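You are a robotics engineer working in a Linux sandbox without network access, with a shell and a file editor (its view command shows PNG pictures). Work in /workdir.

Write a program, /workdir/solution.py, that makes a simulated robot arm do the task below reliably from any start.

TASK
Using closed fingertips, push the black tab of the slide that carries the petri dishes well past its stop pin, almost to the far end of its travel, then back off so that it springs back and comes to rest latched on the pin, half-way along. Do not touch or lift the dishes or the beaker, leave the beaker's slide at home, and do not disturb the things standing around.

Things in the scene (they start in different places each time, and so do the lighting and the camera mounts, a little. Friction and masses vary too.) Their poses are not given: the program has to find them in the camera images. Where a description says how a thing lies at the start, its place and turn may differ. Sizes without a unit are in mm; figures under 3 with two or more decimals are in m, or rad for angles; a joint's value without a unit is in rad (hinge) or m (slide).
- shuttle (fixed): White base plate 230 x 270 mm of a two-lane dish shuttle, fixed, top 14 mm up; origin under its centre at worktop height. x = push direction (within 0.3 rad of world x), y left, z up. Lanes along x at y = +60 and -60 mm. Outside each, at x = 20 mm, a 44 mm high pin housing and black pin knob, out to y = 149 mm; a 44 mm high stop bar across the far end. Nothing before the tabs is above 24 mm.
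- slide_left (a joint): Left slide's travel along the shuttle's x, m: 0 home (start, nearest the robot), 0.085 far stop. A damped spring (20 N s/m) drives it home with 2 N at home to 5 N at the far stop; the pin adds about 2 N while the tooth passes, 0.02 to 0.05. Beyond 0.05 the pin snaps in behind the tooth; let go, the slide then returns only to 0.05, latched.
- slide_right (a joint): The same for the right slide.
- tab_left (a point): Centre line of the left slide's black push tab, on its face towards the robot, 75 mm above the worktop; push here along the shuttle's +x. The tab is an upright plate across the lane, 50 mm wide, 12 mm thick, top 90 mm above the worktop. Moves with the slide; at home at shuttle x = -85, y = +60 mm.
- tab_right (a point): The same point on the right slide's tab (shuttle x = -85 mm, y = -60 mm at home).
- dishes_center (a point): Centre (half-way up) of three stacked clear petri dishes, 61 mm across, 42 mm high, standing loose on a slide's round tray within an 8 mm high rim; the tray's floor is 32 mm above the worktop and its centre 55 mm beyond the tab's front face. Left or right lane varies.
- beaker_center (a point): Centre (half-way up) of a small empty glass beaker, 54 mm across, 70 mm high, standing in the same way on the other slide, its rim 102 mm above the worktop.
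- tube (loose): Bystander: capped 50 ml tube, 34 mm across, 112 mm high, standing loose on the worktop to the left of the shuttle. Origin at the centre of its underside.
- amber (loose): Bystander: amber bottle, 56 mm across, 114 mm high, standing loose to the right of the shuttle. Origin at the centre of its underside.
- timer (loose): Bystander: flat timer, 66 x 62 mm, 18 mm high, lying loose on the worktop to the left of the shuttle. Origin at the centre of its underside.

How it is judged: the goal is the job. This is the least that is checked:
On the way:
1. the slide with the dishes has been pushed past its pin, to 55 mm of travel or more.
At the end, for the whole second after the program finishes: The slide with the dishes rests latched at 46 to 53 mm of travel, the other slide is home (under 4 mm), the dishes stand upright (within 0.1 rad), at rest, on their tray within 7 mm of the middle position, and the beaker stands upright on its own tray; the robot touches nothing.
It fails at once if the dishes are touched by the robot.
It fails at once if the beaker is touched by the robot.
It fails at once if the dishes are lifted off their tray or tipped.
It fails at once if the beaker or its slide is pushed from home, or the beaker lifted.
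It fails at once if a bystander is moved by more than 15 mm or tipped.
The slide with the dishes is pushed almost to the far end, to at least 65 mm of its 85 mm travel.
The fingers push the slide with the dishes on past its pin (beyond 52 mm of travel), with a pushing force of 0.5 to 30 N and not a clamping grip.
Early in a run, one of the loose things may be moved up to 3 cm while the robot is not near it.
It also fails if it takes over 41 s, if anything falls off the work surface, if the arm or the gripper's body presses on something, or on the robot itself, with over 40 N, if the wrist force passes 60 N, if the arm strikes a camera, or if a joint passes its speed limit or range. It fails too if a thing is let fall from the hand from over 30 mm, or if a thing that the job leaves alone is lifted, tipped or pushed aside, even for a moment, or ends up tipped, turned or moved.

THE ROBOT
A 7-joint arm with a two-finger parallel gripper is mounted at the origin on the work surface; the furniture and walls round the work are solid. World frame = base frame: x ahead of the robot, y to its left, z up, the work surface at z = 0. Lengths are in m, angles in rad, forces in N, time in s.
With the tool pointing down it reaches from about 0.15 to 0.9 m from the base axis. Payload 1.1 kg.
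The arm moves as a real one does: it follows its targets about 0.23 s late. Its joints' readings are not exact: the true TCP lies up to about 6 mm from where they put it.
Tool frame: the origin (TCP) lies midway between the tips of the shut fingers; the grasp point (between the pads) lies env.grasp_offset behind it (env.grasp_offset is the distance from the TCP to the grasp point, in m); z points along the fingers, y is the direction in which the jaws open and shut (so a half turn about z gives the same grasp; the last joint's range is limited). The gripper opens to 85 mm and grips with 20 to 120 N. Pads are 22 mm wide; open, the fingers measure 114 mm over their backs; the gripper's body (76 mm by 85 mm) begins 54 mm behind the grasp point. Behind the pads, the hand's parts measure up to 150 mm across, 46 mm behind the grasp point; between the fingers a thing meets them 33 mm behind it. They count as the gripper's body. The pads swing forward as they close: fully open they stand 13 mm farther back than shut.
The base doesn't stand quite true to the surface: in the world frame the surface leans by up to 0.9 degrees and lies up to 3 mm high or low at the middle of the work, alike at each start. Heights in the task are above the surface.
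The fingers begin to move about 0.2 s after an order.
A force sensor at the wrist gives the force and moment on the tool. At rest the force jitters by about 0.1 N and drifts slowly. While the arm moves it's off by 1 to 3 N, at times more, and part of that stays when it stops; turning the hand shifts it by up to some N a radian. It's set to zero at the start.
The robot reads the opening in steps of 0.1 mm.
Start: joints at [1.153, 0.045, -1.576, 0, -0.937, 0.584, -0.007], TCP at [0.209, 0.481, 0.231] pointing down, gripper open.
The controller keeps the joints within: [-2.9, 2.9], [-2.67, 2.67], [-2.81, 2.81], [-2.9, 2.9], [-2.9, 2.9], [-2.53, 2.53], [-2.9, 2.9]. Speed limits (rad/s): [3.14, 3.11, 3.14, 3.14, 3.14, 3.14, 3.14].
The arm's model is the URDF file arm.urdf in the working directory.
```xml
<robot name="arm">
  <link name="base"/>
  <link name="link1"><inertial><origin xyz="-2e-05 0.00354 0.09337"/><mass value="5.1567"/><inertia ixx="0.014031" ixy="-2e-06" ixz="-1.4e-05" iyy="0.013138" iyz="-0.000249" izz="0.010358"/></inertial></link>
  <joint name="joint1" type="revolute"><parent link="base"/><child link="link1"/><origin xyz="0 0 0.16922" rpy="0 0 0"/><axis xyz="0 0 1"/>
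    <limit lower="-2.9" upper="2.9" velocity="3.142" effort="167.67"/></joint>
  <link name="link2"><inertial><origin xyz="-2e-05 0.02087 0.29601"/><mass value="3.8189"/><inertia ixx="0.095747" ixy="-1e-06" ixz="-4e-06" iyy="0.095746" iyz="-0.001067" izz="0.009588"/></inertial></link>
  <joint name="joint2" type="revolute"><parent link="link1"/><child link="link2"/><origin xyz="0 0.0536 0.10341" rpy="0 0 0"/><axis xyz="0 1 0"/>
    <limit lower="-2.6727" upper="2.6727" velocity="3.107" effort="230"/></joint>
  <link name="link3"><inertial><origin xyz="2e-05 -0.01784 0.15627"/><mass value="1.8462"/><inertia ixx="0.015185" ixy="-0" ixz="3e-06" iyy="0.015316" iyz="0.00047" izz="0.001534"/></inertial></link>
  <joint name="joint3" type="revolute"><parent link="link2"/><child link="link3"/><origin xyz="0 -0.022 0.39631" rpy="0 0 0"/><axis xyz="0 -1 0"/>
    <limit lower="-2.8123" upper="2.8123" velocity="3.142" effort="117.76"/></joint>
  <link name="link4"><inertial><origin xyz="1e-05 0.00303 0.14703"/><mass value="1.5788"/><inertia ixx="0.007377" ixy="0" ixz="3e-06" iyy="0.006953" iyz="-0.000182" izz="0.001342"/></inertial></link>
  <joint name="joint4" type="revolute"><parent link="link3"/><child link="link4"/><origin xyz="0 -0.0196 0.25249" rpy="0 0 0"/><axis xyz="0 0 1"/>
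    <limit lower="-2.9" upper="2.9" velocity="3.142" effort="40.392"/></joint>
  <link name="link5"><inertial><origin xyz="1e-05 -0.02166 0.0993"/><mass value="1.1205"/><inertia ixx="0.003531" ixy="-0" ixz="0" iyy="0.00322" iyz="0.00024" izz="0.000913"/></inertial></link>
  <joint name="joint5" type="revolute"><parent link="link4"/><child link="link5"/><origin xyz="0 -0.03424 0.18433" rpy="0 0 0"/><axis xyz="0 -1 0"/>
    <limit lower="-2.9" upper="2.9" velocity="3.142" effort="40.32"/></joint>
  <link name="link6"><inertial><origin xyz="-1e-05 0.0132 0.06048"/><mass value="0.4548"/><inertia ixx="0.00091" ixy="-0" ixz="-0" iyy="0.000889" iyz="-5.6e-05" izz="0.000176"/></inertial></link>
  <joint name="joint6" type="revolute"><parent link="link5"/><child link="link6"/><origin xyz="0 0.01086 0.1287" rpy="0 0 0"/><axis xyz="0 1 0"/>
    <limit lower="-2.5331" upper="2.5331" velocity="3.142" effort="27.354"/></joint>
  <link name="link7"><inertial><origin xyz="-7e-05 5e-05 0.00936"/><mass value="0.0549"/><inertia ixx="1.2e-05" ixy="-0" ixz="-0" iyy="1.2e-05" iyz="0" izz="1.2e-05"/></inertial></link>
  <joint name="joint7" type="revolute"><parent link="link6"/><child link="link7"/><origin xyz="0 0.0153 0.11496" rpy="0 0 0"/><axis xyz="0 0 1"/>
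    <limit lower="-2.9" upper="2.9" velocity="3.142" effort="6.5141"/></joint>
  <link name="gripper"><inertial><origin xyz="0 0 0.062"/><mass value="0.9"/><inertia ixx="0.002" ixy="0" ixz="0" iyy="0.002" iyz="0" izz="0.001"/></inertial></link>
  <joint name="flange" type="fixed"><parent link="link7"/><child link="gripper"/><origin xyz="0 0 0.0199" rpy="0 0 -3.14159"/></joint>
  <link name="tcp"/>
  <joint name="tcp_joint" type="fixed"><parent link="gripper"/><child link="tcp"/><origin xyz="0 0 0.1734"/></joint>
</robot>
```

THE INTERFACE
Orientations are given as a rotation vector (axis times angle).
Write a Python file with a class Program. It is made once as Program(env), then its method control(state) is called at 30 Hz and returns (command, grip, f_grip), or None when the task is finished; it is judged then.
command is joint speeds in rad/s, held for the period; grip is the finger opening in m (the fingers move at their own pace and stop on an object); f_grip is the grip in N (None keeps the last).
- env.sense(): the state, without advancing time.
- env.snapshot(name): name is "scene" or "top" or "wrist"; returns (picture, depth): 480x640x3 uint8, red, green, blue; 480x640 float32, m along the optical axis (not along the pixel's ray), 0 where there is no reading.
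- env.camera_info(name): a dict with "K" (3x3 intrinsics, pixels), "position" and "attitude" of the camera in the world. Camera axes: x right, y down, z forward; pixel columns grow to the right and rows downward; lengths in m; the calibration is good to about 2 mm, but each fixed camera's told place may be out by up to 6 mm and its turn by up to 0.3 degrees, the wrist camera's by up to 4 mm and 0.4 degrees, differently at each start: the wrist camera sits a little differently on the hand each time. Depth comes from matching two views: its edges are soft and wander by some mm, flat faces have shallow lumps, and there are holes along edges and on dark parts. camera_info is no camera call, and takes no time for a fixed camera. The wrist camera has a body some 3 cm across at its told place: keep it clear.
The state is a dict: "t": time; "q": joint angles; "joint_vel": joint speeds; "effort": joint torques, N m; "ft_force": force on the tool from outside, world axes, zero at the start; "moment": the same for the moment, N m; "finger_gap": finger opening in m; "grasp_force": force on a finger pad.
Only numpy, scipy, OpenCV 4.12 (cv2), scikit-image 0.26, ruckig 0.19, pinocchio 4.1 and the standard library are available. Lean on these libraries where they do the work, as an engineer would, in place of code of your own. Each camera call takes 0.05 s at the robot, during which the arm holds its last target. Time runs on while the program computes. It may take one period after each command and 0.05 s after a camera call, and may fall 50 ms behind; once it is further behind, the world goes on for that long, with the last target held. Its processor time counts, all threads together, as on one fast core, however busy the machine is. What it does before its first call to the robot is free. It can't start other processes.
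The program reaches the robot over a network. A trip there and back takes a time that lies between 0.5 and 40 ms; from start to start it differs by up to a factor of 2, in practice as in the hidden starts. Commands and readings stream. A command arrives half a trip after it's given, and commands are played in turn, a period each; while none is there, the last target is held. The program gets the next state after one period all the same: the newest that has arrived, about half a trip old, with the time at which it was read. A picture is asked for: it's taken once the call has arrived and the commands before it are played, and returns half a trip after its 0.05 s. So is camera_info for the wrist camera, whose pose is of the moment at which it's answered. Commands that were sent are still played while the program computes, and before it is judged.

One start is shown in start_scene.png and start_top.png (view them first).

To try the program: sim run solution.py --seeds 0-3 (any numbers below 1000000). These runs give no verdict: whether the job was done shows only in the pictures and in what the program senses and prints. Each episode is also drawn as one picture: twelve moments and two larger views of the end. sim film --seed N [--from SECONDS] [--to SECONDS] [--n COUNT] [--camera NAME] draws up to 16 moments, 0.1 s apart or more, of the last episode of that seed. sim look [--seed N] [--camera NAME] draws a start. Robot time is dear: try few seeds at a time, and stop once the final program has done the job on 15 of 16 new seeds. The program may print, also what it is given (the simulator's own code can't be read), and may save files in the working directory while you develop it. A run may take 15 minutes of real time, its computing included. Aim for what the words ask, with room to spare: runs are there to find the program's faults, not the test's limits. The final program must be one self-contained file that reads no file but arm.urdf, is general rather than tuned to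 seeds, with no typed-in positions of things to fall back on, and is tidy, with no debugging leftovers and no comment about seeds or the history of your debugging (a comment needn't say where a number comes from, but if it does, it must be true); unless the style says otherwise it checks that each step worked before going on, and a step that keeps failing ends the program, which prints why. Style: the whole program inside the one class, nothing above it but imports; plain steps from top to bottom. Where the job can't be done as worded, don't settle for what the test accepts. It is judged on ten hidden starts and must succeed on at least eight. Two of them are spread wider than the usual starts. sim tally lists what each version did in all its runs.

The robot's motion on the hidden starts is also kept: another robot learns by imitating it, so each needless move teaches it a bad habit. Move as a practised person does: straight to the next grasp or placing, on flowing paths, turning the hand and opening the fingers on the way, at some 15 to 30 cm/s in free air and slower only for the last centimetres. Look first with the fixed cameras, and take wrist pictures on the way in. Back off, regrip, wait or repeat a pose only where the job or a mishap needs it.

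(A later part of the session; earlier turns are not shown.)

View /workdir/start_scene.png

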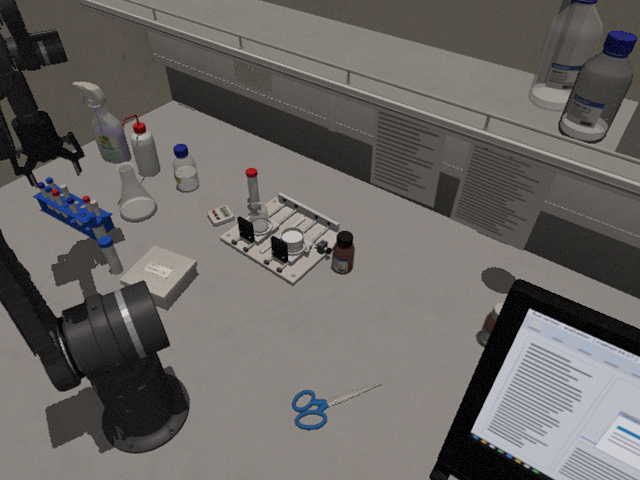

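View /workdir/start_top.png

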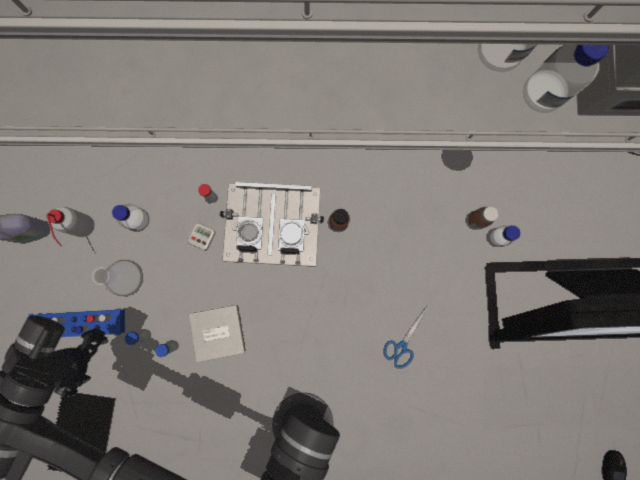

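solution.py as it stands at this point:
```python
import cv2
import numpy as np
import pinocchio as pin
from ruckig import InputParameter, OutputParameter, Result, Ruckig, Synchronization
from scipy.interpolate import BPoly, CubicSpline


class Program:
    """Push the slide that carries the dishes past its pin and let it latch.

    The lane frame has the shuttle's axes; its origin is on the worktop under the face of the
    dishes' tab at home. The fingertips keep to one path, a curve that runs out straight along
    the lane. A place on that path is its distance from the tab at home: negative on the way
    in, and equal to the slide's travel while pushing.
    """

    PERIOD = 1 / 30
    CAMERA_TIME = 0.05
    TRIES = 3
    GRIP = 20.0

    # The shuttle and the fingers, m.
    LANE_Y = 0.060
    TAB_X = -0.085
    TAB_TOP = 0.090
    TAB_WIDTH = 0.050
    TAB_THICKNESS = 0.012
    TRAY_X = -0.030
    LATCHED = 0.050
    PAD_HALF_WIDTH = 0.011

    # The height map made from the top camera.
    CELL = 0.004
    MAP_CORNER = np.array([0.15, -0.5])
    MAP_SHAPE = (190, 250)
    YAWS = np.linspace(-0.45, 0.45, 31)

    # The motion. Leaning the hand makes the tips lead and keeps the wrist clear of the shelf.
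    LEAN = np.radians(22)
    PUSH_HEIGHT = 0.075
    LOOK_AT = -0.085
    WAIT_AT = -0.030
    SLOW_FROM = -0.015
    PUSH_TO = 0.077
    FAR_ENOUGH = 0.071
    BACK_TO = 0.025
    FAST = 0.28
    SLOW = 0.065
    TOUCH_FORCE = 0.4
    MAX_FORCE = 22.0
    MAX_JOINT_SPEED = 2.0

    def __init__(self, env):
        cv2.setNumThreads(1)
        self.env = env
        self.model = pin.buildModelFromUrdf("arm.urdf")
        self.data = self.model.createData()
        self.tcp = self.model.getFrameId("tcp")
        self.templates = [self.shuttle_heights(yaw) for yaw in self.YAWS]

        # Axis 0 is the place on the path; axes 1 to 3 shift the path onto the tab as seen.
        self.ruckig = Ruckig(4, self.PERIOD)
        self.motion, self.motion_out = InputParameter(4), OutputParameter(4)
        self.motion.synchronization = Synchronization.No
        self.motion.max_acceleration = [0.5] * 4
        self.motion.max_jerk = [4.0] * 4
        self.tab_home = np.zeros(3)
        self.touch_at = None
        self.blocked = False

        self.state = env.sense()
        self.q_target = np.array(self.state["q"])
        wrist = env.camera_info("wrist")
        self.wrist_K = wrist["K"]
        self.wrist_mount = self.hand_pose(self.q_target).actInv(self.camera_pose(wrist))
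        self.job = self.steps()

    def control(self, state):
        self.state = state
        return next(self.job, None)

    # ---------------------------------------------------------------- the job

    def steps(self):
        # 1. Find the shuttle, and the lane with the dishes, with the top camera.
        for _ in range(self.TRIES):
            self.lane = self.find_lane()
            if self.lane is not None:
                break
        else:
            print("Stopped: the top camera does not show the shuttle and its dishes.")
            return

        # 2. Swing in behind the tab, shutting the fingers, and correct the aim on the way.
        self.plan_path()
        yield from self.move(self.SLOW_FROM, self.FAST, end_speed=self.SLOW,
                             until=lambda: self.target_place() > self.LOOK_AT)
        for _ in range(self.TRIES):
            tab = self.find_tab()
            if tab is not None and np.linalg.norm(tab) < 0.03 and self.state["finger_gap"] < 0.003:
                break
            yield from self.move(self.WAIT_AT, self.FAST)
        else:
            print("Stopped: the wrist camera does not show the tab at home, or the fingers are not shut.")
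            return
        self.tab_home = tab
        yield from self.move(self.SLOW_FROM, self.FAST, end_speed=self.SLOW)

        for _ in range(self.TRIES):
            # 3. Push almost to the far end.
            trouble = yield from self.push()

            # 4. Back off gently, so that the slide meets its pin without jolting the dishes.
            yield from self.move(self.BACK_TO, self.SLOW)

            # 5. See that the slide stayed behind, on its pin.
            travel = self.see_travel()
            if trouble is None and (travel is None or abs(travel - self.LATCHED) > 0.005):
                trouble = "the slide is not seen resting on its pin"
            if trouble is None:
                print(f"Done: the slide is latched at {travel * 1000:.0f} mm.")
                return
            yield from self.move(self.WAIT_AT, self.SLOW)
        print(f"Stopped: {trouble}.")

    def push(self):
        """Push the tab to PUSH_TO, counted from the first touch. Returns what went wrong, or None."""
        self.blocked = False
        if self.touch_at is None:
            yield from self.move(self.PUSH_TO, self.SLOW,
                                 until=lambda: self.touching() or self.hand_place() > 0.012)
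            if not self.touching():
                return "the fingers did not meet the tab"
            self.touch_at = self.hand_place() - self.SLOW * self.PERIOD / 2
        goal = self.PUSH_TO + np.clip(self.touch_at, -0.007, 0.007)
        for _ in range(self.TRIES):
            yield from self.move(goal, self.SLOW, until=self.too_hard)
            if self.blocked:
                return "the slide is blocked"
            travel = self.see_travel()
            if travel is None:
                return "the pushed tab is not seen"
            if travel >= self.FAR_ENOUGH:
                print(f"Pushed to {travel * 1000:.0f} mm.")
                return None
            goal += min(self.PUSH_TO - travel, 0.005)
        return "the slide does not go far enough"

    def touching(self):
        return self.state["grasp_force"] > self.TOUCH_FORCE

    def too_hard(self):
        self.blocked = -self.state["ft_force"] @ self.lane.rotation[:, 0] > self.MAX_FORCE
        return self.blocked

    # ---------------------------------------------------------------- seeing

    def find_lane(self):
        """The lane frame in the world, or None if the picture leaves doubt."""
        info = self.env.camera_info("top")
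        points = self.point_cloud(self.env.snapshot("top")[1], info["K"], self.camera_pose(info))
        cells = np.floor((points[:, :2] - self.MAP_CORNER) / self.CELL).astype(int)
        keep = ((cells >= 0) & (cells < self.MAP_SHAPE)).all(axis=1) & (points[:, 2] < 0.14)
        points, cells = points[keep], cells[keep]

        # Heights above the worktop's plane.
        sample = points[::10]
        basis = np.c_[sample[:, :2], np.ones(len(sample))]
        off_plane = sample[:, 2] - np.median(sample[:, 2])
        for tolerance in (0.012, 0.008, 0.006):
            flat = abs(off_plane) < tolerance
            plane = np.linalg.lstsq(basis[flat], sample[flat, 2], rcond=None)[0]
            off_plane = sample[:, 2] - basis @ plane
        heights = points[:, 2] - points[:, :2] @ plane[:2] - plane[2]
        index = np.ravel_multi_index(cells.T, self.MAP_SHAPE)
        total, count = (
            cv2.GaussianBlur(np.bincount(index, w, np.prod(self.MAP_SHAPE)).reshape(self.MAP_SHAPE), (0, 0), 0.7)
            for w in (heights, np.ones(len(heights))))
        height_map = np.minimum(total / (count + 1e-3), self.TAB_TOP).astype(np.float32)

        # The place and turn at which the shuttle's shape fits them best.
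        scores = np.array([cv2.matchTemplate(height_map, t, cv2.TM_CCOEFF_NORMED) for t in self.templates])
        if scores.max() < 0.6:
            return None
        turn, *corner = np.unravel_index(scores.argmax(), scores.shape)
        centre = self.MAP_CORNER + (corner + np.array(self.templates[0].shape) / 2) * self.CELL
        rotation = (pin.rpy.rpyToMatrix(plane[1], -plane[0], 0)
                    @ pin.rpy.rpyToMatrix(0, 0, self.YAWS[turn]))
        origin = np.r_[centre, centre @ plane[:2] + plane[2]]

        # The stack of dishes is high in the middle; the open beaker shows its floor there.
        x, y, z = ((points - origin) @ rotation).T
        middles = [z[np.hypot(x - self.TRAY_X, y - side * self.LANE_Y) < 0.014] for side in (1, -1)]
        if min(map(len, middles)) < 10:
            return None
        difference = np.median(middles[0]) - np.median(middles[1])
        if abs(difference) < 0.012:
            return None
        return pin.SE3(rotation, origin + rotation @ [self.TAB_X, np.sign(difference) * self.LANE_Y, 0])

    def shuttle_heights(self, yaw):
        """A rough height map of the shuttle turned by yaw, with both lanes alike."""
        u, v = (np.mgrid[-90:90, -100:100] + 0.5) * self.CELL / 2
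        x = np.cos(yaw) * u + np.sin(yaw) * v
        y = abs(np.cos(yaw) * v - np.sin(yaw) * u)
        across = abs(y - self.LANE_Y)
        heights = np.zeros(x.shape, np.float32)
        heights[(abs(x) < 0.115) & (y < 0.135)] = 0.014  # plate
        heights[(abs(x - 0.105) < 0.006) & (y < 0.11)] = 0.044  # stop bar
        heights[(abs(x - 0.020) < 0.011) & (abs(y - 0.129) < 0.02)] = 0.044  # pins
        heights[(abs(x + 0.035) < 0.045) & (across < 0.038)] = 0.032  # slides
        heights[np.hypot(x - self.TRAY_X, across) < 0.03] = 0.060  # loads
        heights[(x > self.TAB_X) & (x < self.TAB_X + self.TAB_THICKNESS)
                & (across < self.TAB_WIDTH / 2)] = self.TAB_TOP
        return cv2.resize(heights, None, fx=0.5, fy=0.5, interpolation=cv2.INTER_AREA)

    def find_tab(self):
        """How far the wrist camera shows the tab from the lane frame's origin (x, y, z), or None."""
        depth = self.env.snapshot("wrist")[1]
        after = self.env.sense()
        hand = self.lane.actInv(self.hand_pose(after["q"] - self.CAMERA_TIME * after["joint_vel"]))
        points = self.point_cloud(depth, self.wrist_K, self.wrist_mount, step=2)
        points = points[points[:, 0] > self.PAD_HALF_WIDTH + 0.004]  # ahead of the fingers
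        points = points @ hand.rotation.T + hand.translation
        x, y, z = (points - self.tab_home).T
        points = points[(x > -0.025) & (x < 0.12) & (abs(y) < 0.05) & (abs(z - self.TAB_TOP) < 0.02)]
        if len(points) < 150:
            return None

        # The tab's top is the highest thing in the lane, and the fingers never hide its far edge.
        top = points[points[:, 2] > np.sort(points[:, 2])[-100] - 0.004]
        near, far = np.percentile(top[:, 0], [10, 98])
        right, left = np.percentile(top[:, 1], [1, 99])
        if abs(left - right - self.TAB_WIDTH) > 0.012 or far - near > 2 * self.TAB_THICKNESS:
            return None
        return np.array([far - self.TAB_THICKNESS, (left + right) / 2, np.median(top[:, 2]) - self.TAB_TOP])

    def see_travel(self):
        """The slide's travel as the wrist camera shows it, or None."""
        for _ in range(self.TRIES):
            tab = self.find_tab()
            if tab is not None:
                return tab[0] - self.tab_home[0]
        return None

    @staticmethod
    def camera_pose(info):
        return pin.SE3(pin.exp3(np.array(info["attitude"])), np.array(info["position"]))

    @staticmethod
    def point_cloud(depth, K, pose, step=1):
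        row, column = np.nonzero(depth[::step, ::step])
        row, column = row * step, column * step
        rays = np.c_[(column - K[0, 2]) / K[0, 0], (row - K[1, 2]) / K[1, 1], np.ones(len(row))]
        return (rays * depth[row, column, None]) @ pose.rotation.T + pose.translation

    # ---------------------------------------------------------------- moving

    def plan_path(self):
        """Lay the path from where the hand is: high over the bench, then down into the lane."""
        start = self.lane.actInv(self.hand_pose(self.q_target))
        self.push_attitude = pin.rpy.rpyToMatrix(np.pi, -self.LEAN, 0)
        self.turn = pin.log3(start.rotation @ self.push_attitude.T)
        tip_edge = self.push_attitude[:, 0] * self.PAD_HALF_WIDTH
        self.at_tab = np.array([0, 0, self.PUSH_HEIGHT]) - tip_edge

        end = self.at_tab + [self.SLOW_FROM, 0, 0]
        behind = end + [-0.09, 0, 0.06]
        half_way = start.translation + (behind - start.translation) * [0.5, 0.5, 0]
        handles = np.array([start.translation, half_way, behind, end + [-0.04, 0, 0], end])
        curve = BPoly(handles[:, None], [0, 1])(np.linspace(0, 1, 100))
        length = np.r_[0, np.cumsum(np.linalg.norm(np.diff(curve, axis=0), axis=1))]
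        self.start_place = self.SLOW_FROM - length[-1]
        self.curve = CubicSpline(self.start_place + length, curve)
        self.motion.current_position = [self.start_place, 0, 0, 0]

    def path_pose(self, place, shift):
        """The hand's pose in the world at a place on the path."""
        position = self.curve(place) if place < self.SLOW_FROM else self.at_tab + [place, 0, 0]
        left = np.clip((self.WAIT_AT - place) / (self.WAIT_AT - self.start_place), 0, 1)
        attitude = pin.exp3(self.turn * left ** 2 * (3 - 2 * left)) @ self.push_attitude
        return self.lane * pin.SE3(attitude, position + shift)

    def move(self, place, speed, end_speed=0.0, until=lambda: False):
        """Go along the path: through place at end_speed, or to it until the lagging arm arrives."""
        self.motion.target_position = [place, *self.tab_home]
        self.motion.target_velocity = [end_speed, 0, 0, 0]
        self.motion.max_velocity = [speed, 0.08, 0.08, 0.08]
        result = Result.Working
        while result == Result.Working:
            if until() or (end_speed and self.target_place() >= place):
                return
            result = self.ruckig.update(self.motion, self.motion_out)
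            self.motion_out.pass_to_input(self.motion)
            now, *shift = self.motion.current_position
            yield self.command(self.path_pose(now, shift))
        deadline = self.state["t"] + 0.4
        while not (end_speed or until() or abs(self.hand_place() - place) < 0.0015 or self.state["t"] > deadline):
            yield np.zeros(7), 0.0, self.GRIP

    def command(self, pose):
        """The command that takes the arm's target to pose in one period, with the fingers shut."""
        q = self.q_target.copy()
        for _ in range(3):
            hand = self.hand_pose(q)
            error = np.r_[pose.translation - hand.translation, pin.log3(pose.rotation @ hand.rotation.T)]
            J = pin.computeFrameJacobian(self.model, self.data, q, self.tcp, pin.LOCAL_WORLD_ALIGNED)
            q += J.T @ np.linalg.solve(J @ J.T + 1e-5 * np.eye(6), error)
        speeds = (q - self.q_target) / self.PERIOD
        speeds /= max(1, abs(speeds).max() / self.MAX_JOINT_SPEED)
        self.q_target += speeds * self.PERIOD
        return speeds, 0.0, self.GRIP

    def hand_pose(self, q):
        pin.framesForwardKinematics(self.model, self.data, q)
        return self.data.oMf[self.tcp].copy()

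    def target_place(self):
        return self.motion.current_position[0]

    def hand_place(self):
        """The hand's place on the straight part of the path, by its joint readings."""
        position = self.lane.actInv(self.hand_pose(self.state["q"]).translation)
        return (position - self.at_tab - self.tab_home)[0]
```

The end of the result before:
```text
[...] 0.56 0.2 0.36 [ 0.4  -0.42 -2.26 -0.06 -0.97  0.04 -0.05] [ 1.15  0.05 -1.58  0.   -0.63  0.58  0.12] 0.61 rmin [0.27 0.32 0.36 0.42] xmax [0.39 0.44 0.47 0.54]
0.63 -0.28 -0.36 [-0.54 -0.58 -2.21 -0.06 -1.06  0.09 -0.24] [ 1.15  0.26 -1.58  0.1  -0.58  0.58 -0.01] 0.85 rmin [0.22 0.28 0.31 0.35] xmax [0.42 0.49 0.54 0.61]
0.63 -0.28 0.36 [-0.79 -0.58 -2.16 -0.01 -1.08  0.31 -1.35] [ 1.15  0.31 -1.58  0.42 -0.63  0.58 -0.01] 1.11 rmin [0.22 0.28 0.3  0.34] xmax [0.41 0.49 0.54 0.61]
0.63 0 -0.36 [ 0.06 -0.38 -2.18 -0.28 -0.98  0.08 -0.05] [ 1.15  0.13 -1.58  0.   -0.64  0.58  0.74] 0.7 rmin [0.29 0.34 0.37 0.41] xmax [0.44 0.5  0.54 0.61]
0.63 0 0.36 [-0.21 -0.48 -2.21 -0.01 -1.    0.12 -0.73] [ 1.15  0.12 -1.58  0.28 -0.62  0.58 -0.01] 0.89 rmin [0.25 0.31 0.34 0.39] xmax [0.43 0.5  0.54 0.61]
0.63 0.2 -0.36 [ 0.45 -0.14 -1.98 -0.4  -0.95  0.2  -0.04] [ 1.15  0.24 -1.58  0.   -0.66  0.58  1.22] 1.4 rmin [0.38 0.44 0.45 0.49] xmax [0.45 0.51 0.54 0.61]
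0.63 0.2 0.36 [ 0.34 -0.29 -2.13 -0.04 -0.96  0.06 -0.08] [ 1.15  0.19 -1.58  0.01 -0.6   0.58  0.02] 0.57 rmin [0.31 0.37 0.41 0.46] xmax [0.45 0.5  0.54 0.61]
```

```bash
cd /workdir; sed -i 's/MAX_JOINT_SPEED = 2.0/MAX_JOINT_SPEED = 2.5/' solution.py
cat > wrap.txt <<'E'

Base=Program
class Program(Base):
    def __init__(s,env):
        s.log=[];s.tabs=[];super().__init__(env)
    def find_tab(s):
        r=super().find_tab();s.tabs.append((round(s.state['t'],2),None if r is None else (r*1000).round(1).tolist()));return r
    def control(s,st):
        import pickle,time
        c=super().control(st)
        s.log.append((st['t'],s.target_place(),s.hand_place(),*s.hand_pose(st['q']).translation,*(s.lane.rotation.T@st['ft_force']),st['grasp_force'],*st['q']))
        if c is None:
            L=np.array(s.log);np.save(f'data/l{time.time_ns()}.npy',L)
            print('lane',s.lane.translation.round(3),pin.rpy.matrixToRpy(s.lane.rotation).round(3),'touch',s.touch_at,'max place',L[-100:,2].max().round(4))
            print(s.tabs,'Fx',L[:,6].min().round(1),'Fz',abs(L[:,8]).max().round(1),'q2min',L[:,11].min().round(2))
        return c
E
cat solution.py wrap.txt > dev.py; sim run dev.py --seeds 0,2,4,6 || sim run dev.py --seeds 2-5
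```

```text
seed 0: ran (7.37 s, 0.07 s of it while the program computed)
  peaks (forces smoothed over 0.04 s; joint_speed as a share of its limit): {'wrist_N': 18.02, 'joint_speed': 0.22}
  printed:
    Pushed to 76 mm.
    Done: the slide is latched at 50 mm.
    lane [ 0.463 -0.    -0.003] [-0.009  0.001 -0.3  ] touch 0.00503521997867303 max place 0.0822
    [(2.25, [-6.5, -4.6, -0.3]), (4.53, [69.1, -4.2, -0.0]), (6.02, [43.4, -4.2, -0.0])] Fx -16.3 Fz 15.7 q2min -0.55
seed 2: ran (7.63 s, 0.07 s of it while the program computed)
  peaks (forces smoothed over 0.04 s; joint_speed as a share of its limit): {'wrist_N': 14.7, 'joint_speed': 0.26}
  printed:
    Pushed to 76 mm.
    Done: the slide is latched at 50 mm.
    lane [ 0.461 -0.066  0.001] [-0.007 -0.002 -0.24 ] touch 0.005057405984438455 max place 0.0816
    [(2.48, [-10.2, -7.3, -4.3]), (4.8, [65.5, -7.5, -5.2]), (6.28, [40.2, -7.4, -5.0])] Fx -11.2 Fz 11.1 q2min -0.66
seed 4: ran (7.89 s, 0.06 s of it while the program computed)
  peaks (forces smoothed over 0.04 s; joint_speed as a share of its limit): {'wrist_N': 14.92, 'joint_speed': 0.21}
  printed:
    Pushed to 77 mm.
    Done: the slide is latched at 51 mm.
    lane [ 0.477  0.006 -0.006] [-0.01   0.002 -0.24 ] touch 0.0018619244384265672 max place 0.0787
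    [(2.27, [5.4, -2.0, -0.3]), (5.09, [82.3, -4.4, -0.5]), (6.54, [56.1, -4.0, -0.4])] Fx -13.7 Fz 11.0 q2min -0.53
seed 6: ran (8.12 s, 0.06 s of it while the program computed)
  peaks (forces smoothed over 0.04 s; joint_speed as a share of its limit): {'wrist_N': 15.82, 'joint_speed': 0.29}
  printed:
    Pushed to 76 mm.
    Done: the slide is latched at 49 mm.
    lane [ 0.445 -0.023  0.003] [-0.012  0.    -0.06 ] touch 0.003416454134761221 max place 0.0795
    [(2.34, [-2.1, 0.1, -3.4]), (5.29, [74.0, -1.7, -4.2]), (6.78, [47.3, -1.7, -4.0])] Fx -11.5 Fz 9.7 q2min -0.7
seed 0 drawn, picture: /workdir/pics/film_13_0.png
seed 2 drawn, picture: /workdir/pics/film_13_2.png
seed 4 drawn, picture: /workdir/pics/film_13_4.png
seed 6 drawn, picture: /workdir/pics/film_13_6.png
4 run
```

View /workdir/pics/film_13_0.png

```bash
cd /workdir; python - <<'E'
import numpy as np,glob
np.set_printoptions(precision=3,suppress=True,linewidth=160)
for f in sorted(glob.glob('data/l*.npy')):
    L=np.load(f)
    if L[:,6].min()>-16: continue
    v=np.r_[0,np.linalg.norm(np.diff(L[:,3:6],axis=0),axis=1)/np.diff(L[:,0])]
    for r,s in zip(L[::2],v[::2]): print('%.2f tgt %.4f hand %.4f  xyz %.4f %.4f %.4f F %.1f %.1f %.1f g %.1f'%tuple(r[:10]),'v %.3f'%s)
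E
```

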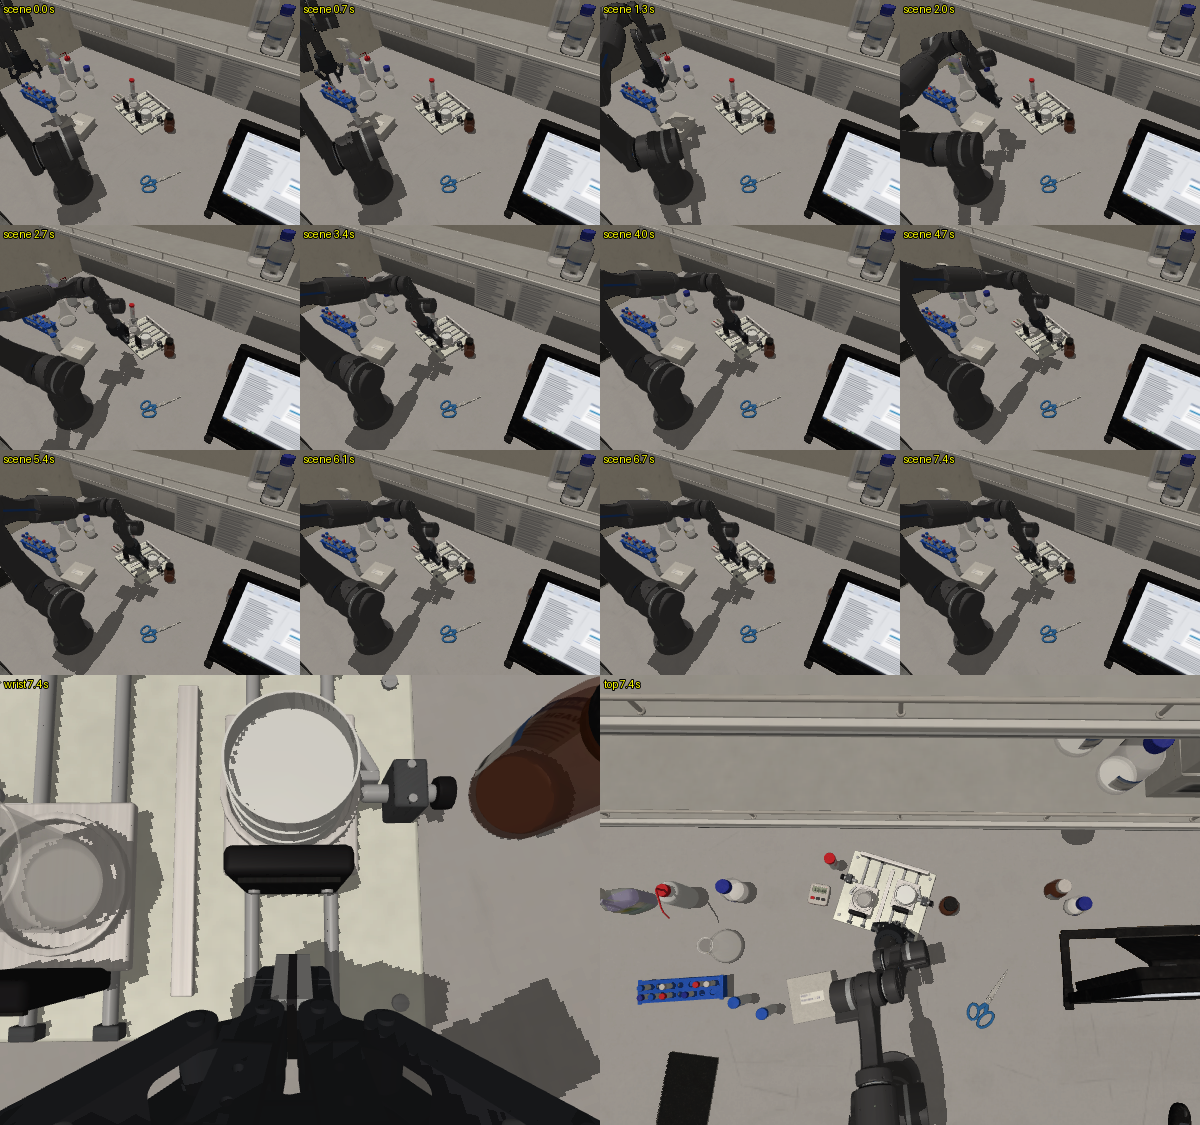

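```text
0.00 tgt -0.5854 hand -0.3749  xyz 0.2090 0.4811 0.2306 F 0.0 0.0 0.0 g 0.0 v 0.000
0.18 tgt -0.5848 hand -0.3749  xyz 0.2090 0.4811 0.2306 F 0.0 0.1 0.0 g 0.0 v 0.000
0.25 tgt -0.5824 hand -0.3749  xyz 0.2090 0.4811 0.2306 F -0.1 -0.2 0.0 g 0.0 v 0.000
0.32 tgt -0.5778 hand -0.3749  xyz 0.2090 0.4811 0.2306 F -0.0 -0.1 -0.0 g 0.0 v 0.001
0.38 tgt -0.5710 hand -0.3748  xyz 0.2091 0.4811 0.2312 F -0.6 0.2 0.4 g 0.0 v 0.013
0.45 tgt -0.5620 hand -0.3737  xyz 0.2098 0.4798 0.2319 F -0.1 0.5 0.5 g 0.0 v 0.031
0.52 tgt -0.5507 hand -0.3716  xyz 0.2110 0.4762 0.2320 F -0.3 0.6 -0.7 g 0.0 v 0.064
0.58 tgt -0.5372 hand -0.3683  xyz 0.2126 0.4706 0.2317 F -2.0 0.3 -1.1 g 0.0 v 0.097
0.65 tgt -0.5215 hand -0.3640  xyz 0.2149 0.4631 0.2313 F -1.0 1.5 0.2 g 0.0 v 0.124
0.72 tgt -0.5039 hand -0.3584  xyz 0.2178 0.4537 0.2309 F -1.3 -0.4 -0.3 g 0.0 v 0.157
0.78 tgt -0.4853 hand -0.3511  xyz 0.2219 0.4422 0.2304 F -1.9 0.2 0.3 g 0.0 v 0.191
0.85 tgt -0.4667 hand -0.3427  xyz 0.2265 0.4289 0.2297 F 0.5 -0.8 0.3 g 0.0 v 0.218
0.92 tgt -0.4480 hand -0.3335  xyz 0.2316 0.4141 0.2285 F -0.3 -0.5 -1.8 g 0.0 v 0.241
0.98 tgt -0.4293 hand -0.3236  xyz 0.2371 0.3981 0.2270 F -0.8 -0.9 -1.4 g 0.0 v 0.258
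1.05 tgt -0.4107 hand -0.3132  xyz 0.2427 0.3815 0.2251 F -0.1 0.5 0.5 g 0.0 v 0.268
1.12 tgt -0.3920 hand -0.3027  xyz 0.2485 0.3645 0.2227 F -1.2 0.8 0.0 g 0.0 v 0.272
1.18 tgt -0.3733 hand -0.2921  xyz 0.2543 0.3473 0.2199 F 0.9 -0.3 0.2 g 0.0 v 0.276
1.25 tgt -0.3547 hand -0.2814  xyz 0.2602 0.3300 0.2166 F -0.2 0.0 0.3 g 0.0 v 0.278
1.32 tgt -0.3360 hand -0.2706  xyz 0.2661 0.3128 0.2130 F -1.6 -0.5 -0.8 g 0.0 v 0.278
1.38 tgt -0.3173 hand -0.2599  xyz 0.2720 0.2957 0.2090 F 0.7 2.5 0.4 g 0.0 v 0.279
1.45 tgt -0.2987 hand -0.2491  xyz 0.2781 0.2786 0.2047 F 0.9 -1.8 -0.0 g 0.0 v 0.280
1.52 tgt -0.2800 hand -0.2382  xyz 0.2842 0.2617 0.2000 F 1.0 1.7 -0.1 g 0.0 v 0.279
1.58 tgt -0.2613 hand -0.2273  xyz 0.2904 0.2448 0.1949 F 0.2 1.1 0.9 g 0.0 v 0.280
1.65 tgt -0.2427 hand -0.2164  xyz 0.2967 0.2281 0.1896 F 0.9 1.3 1.8 g 0.0 v 0.280
1.72 tgt -0.2240 hand -0.2055  xyz 0.3029 0.2114 0.1838 F 1.1 2.1 -0.0 g 0.0 v 0.282
1.78 tgt -0.2053 hand -0.1948  xyz 0.3088 0.1944 0.1775 F -1.8 -0.1 -0.3 g 0.0 v 0.287
1.85 tgt -0.1867 hand -0.1841  xyz 0.3149 0.1777 0.1709 F 2.2 -0.6 -0.5 g 0.0 v 0.282
1.92 tgt -0.1680 hand -0.1728  xyz 0.3217 0.1618 0.1643 F 2.6 -0.1 1.1 g 0.0 v 0.277
1.98 tgt -0.1493 hand -0.1614  xyz 0.3288 0.1461 0.1573 F 1.3 -1.2 0.5 g 0.0 v 0.279
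2.05 tgt -0.1307 hand -0.1499  xyz 0.3360 0.1306 0.1500 F 3.1 0.3 0.8 g 0.0 v 0.279
2.12 tgt -0.1120 hand -0.1383  xyz 0.3435 0.1155 0.1423 F 0.3 -1.4 1.7 g 0.0 v 0.277
2.18 tgt -0.0935 hand -0.1263  xyz 0.3515 0.1009 0.1352 F -0.4 -1.0 -0.2 g 0.0 v 0.271
2.25 tgt -0.0761 hand -0.1074  xyz 0.3601 0.0867 0.1278 F 1.9 -0.8 2.0 g 0.0 v 0.273
2.37 tgt -0.0607 hand -0.0870  xyz 0.3743 0.0635 0.1134 F 0.8 -1.5 -0.5 g 0.0 v 0.244
2.43 tgt -0.0476 hand -0.0775  xyz 0.3810 0.0530 0.1062 F 1.6 -0.7 -0.8 g 0.0 v 0.210
2.50 tgt -0.0367 hand -0.0676  xyz 0.3885 0.0437 0.0994 F 0.8 -1.4 -0.1 g 0.0 v 0.205
2.57 tgt -0.0280 hand -0.0581  xyz 0.3957 0.0348 0.0926 F 1.8 -1.4 1.0 g 0.0 v 0.197
2.63 tgt -0.0216 hand -0.0493  xyz 0.4023 0.0263 0.0862 F 1.8 -1.4 0.6 g 0.0 v 0.183
2.70 tgt -0.0167 hand -0.0420  xyz 0.4075 0.0189 0.0799 F 1.3 -0.4 -0.7 g 0.0 v 0.162
2.77 tgt -0.0124 hand -0.0364  xyz 0.4115 0.0126 0.0741 F 1.9 0.2 -1.2 g 0.0 v 0.132
2.83 tgt -0.0080 hand -0.0306  xyz 0.4163 0.0088 0.0706 F 1.3 -0.9 0.1 g 0.0 v 0.102
2.90 tgt -0.0037 hand -0.0242  xyz 0.4225 0.0069 0.0694 F 2.2 -1.6 0.6 g 0.0 v 0.099
2.97 tgt 0.0006 hand -0.0180  xyz 0.4286 0.0056 0.0690 F 1.7 -0.5 1.2 g 0.0 v 0.091
3.03 tgt 0.0050 hand -0.0124  xyz 0.4340 0.0044 0.0688 F 2.2 -1.5 1.2 g 0.0 v 0.081
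3.10 tgt 0.0093 hand -0.0074  xyz 0.4389 0.0032 0.0686 F 1.8 -0.0 0.7 g 0.0 v 0.074
3.17 tgt 0.0136 hand -0.0028  xyz 0.4434 0.0020 0.0684 F 1.0 -1.3 -0.3 g 0.0 v 0.070
3.23 tgt 0.0180 hand 0.0018  xyz 0.4478 0.0008 0.0682 F 1.9 -1.5 0.1 g 0.0 v 0.068
3.30 tgt 0.0223 hand 0.0061  xyz 0.4519 -0.0005 0.0680 F -2.8 -0.7 2.5 g 1.9 v 0.062
3.37 tgt 0.0266 hand 0.0103  xyz 0.4560 -0.0017 0.0679 F -2.5 -2.4 4.1 g 1.9 v 0.066
3.43 tgt 0.0310 hand 0.0148  xyz 0.4603 -0.0030 0.0679 F -3.1 -1.0 4.2 g 2.0 v 0.068
3.50 tgt 0.0353 hand 0.0194  xyz 0.4646 -0.0043 0.0679 F -2.8 -0.5 3.3 g 2.1 v 0.068
3.57 tgt 0.0396 hand 0.0239  xyz 0.4689 -0.0056 0.0679 F -2.9 -2.1 3.5 g 2.2 v 0.067
3.63 tgt 0.0440 hand 0.0279  xyz 0.4728 -0.0067 0.0678 F -7.5 -1.2 6.6 g 4.2 v 0.060
3.70 tgt 0.0483 hand 0.0320  xyz 0.4767 -0.0079 0.0678 F -8.1 -0.4 8.4 g 4.7 v 0.062
3.77 tgt 0.0526 hand 0.0361  xyz 0.4806 -0.0091 0.0677 F -8.9 -0.2 9.5 g 5.2 v 0.062
3.83 tgt 0.0570 hand 0.0405  xyz 0.4849 -0.0103 0.0678 F -2.8 -1.1 5.9 g 2.6 v 0.070
3.90 tgt 0.0613 hand 0.0443  xyz 0.4885 -0.0114 0.0676 F -4.7 -2.0 4.2 g 3.1 v 0.066
3.97 tgt 0.0656 hand 0.0493  xyz 0.4933 -0.0130 0.0676 F -4.8 0.5 3.2 g 2.9 v 0.072
4.03 tgt 0.0700 hand 0.0540  xyz 0.4977 -0.0143 0.0676 F -4.4 0.4 3.4 g 2.4 v 0.069
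4.10 tgt 0.0743 hand 0.0583  xyz 0.5019 -0.0156 0.0676 F -3.8 -0.3 3.5 g 2.8 v 0.065
4.17 tgt 0.0784 hand 0.0626  xyz 0.5060 -0.0168 0.0676 F -4.3 -0.5 3.5 g 2.8 v 0.064
4.23 tgt 0.0811 hand 0.0669  xyz 0.5101 -0.0181 0.0676 F -4.0 -0.2 4.0 g 2.9 v 0.064
4.30 tgt 0.0820 hand 0.0711  xyz 0.5142 -0.0193 0.0675 F -4.1 0.5 3.8 g 2.9 v 0.063
4.37 tgt 0.0820 hand 0.0749  xyz 0.5178 -0.0204 0.0675 F -5.1 0.6 2.9 g 2.9 v 0.055
4.43 tgt 0.0820 hand 0.0779  xyz 0.5207 -0.0212 0.0675 F -4.6 0.9 3.4 g 2.8 v 0.041
4.50 tgt 0.0820 hand 0.0799  xyz 0.5226 -0.0218 0.0675 F -3.7 0.9 3.4 g 2.7 v 0.026
4.62 tgt 0.0818 hand 0.0816  xyz 0.5242 -0.0223 0.0675 F -4.0 0.5 3.2 g 2.6 v 0.012
4.68 tgt 0.0805 hand 0.0821  xyz 0.5246 -0.0224 0.0675 F -4.1 0.3 3.4 g 2.6 v 0.005
4.75 tgt 0.0772 hand 0.0822  xyz 0.5248 -0.0225 0.0675 F -3.7 0.6 3.2 g 2.5 v 0.002
4.82 tgt 0.0730 hand 0.0822  xyz 0.5248 -0.0225 0.0675 F -3.8 0.8 2.9 g 2.5 v 0.000
4.88 tgt 0.0687 hand 0.0822  xyz 0.5248 -0.0225 0.0676 F -3.4 0.7 1.7 g 2.3 v 0.002
4.95 tgt 0.0643 hand 0.0812  xyz 0.5238 -0.0221 0.0677 F -1.8 0.9 -0.7 g 1.8 v 0.025
5.02 tgt 0.0600 hand 0.0779  xyz 0.5207 -0.0211 0.0676 F -0.9 -1.3 1.3 g 1.5 v 0.057
5.08 tgt 0.0557 hand 0.0734  xyz 0.5163 -0.0199 0.0676 F -1.1 0.5 -0.1 g 1.4 v 0.069
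5.15 tgt 0.0513 hand 0.0686  xyz 0.5118 -0.0186 0.0677 F -2.5 0.0 -1.1 g 1.3 v 0.071
5.22 tgt 0.0470 hand 0.0640  xyz 0.5073 -0.0173 0.0677 F -0.1 0.4 -0.2 g 1.2 v 0.069
5.28 tgt 0.0427 hand 0.0595  xyz 0.5030 -0.0160 0.0678 F -0.2 0.7 -1.4 g 1.2 v 0.068
5.35 tgt 0.0383 hand 0.0550  xyz 0.4987 -0.0147 0.0678 F -0.4 0.3 0.1 g 0.3 v 0.066
5.42 tgt 0.0340 hand 0.0518  xyz 0.4956 -0.0138 0.0686 F 1.3 -0.8 -0.3 g 0.0 v 0.049
5.48 tgt 0.0298 hand 0.0477  xyz 0.4917 -0.0127 0.0689 F 1.5 -1.8 0.5 g 0.0 v 0.065
5.55 tgt 0.0265 hand 0.0430  xyz 0.4872 -0.0113 0.0687 F 1.4 -0.8 1.5 g 0.0 v 0.071
5.62 tgt 0.0252 hand 0.0384  xyz 0.4828 -0.0100 0.0685 F 0.7 -0.8 0.7 g 0.0 v 0.068
5.68 tgt 0.0250 hand 0.0342  xyz 0.4788 -0.0088 0.0683 F 1.7 -0.7 1.1 g 0.0 v 0.060
5.75 tgt 0.0250 hand 0.0309  xyz 0.4757 -0.0078 0.0682 F 1.7 -1.5 0.8 g 0.0 v 0.045
5.82 tgt 0.0250 hand 0.0288  xyz 0.4736 -0.0071 0.0682 F 1.4 -1.0 0.5 g 0.0 v 0.028
5.88 tgt 0.0250 hand 0.0275  xyz 0.4724 -0.0068 0.0681 F 1.7 -1.2 0.8 g 0.0 v 0.016
5.95 tgt 0.0250 hand 0.0268  xyz 0.4717 -0.0066 0.0681 F 2.0 -1.1 0.4 g 0.0 v 0.010
6.02 tgt 0.0250 hand 0.0263  xyz 0.4712 -0.0065 0.0679 F 1.4 -0.8 0.4 g 0.0 v 0.006
```

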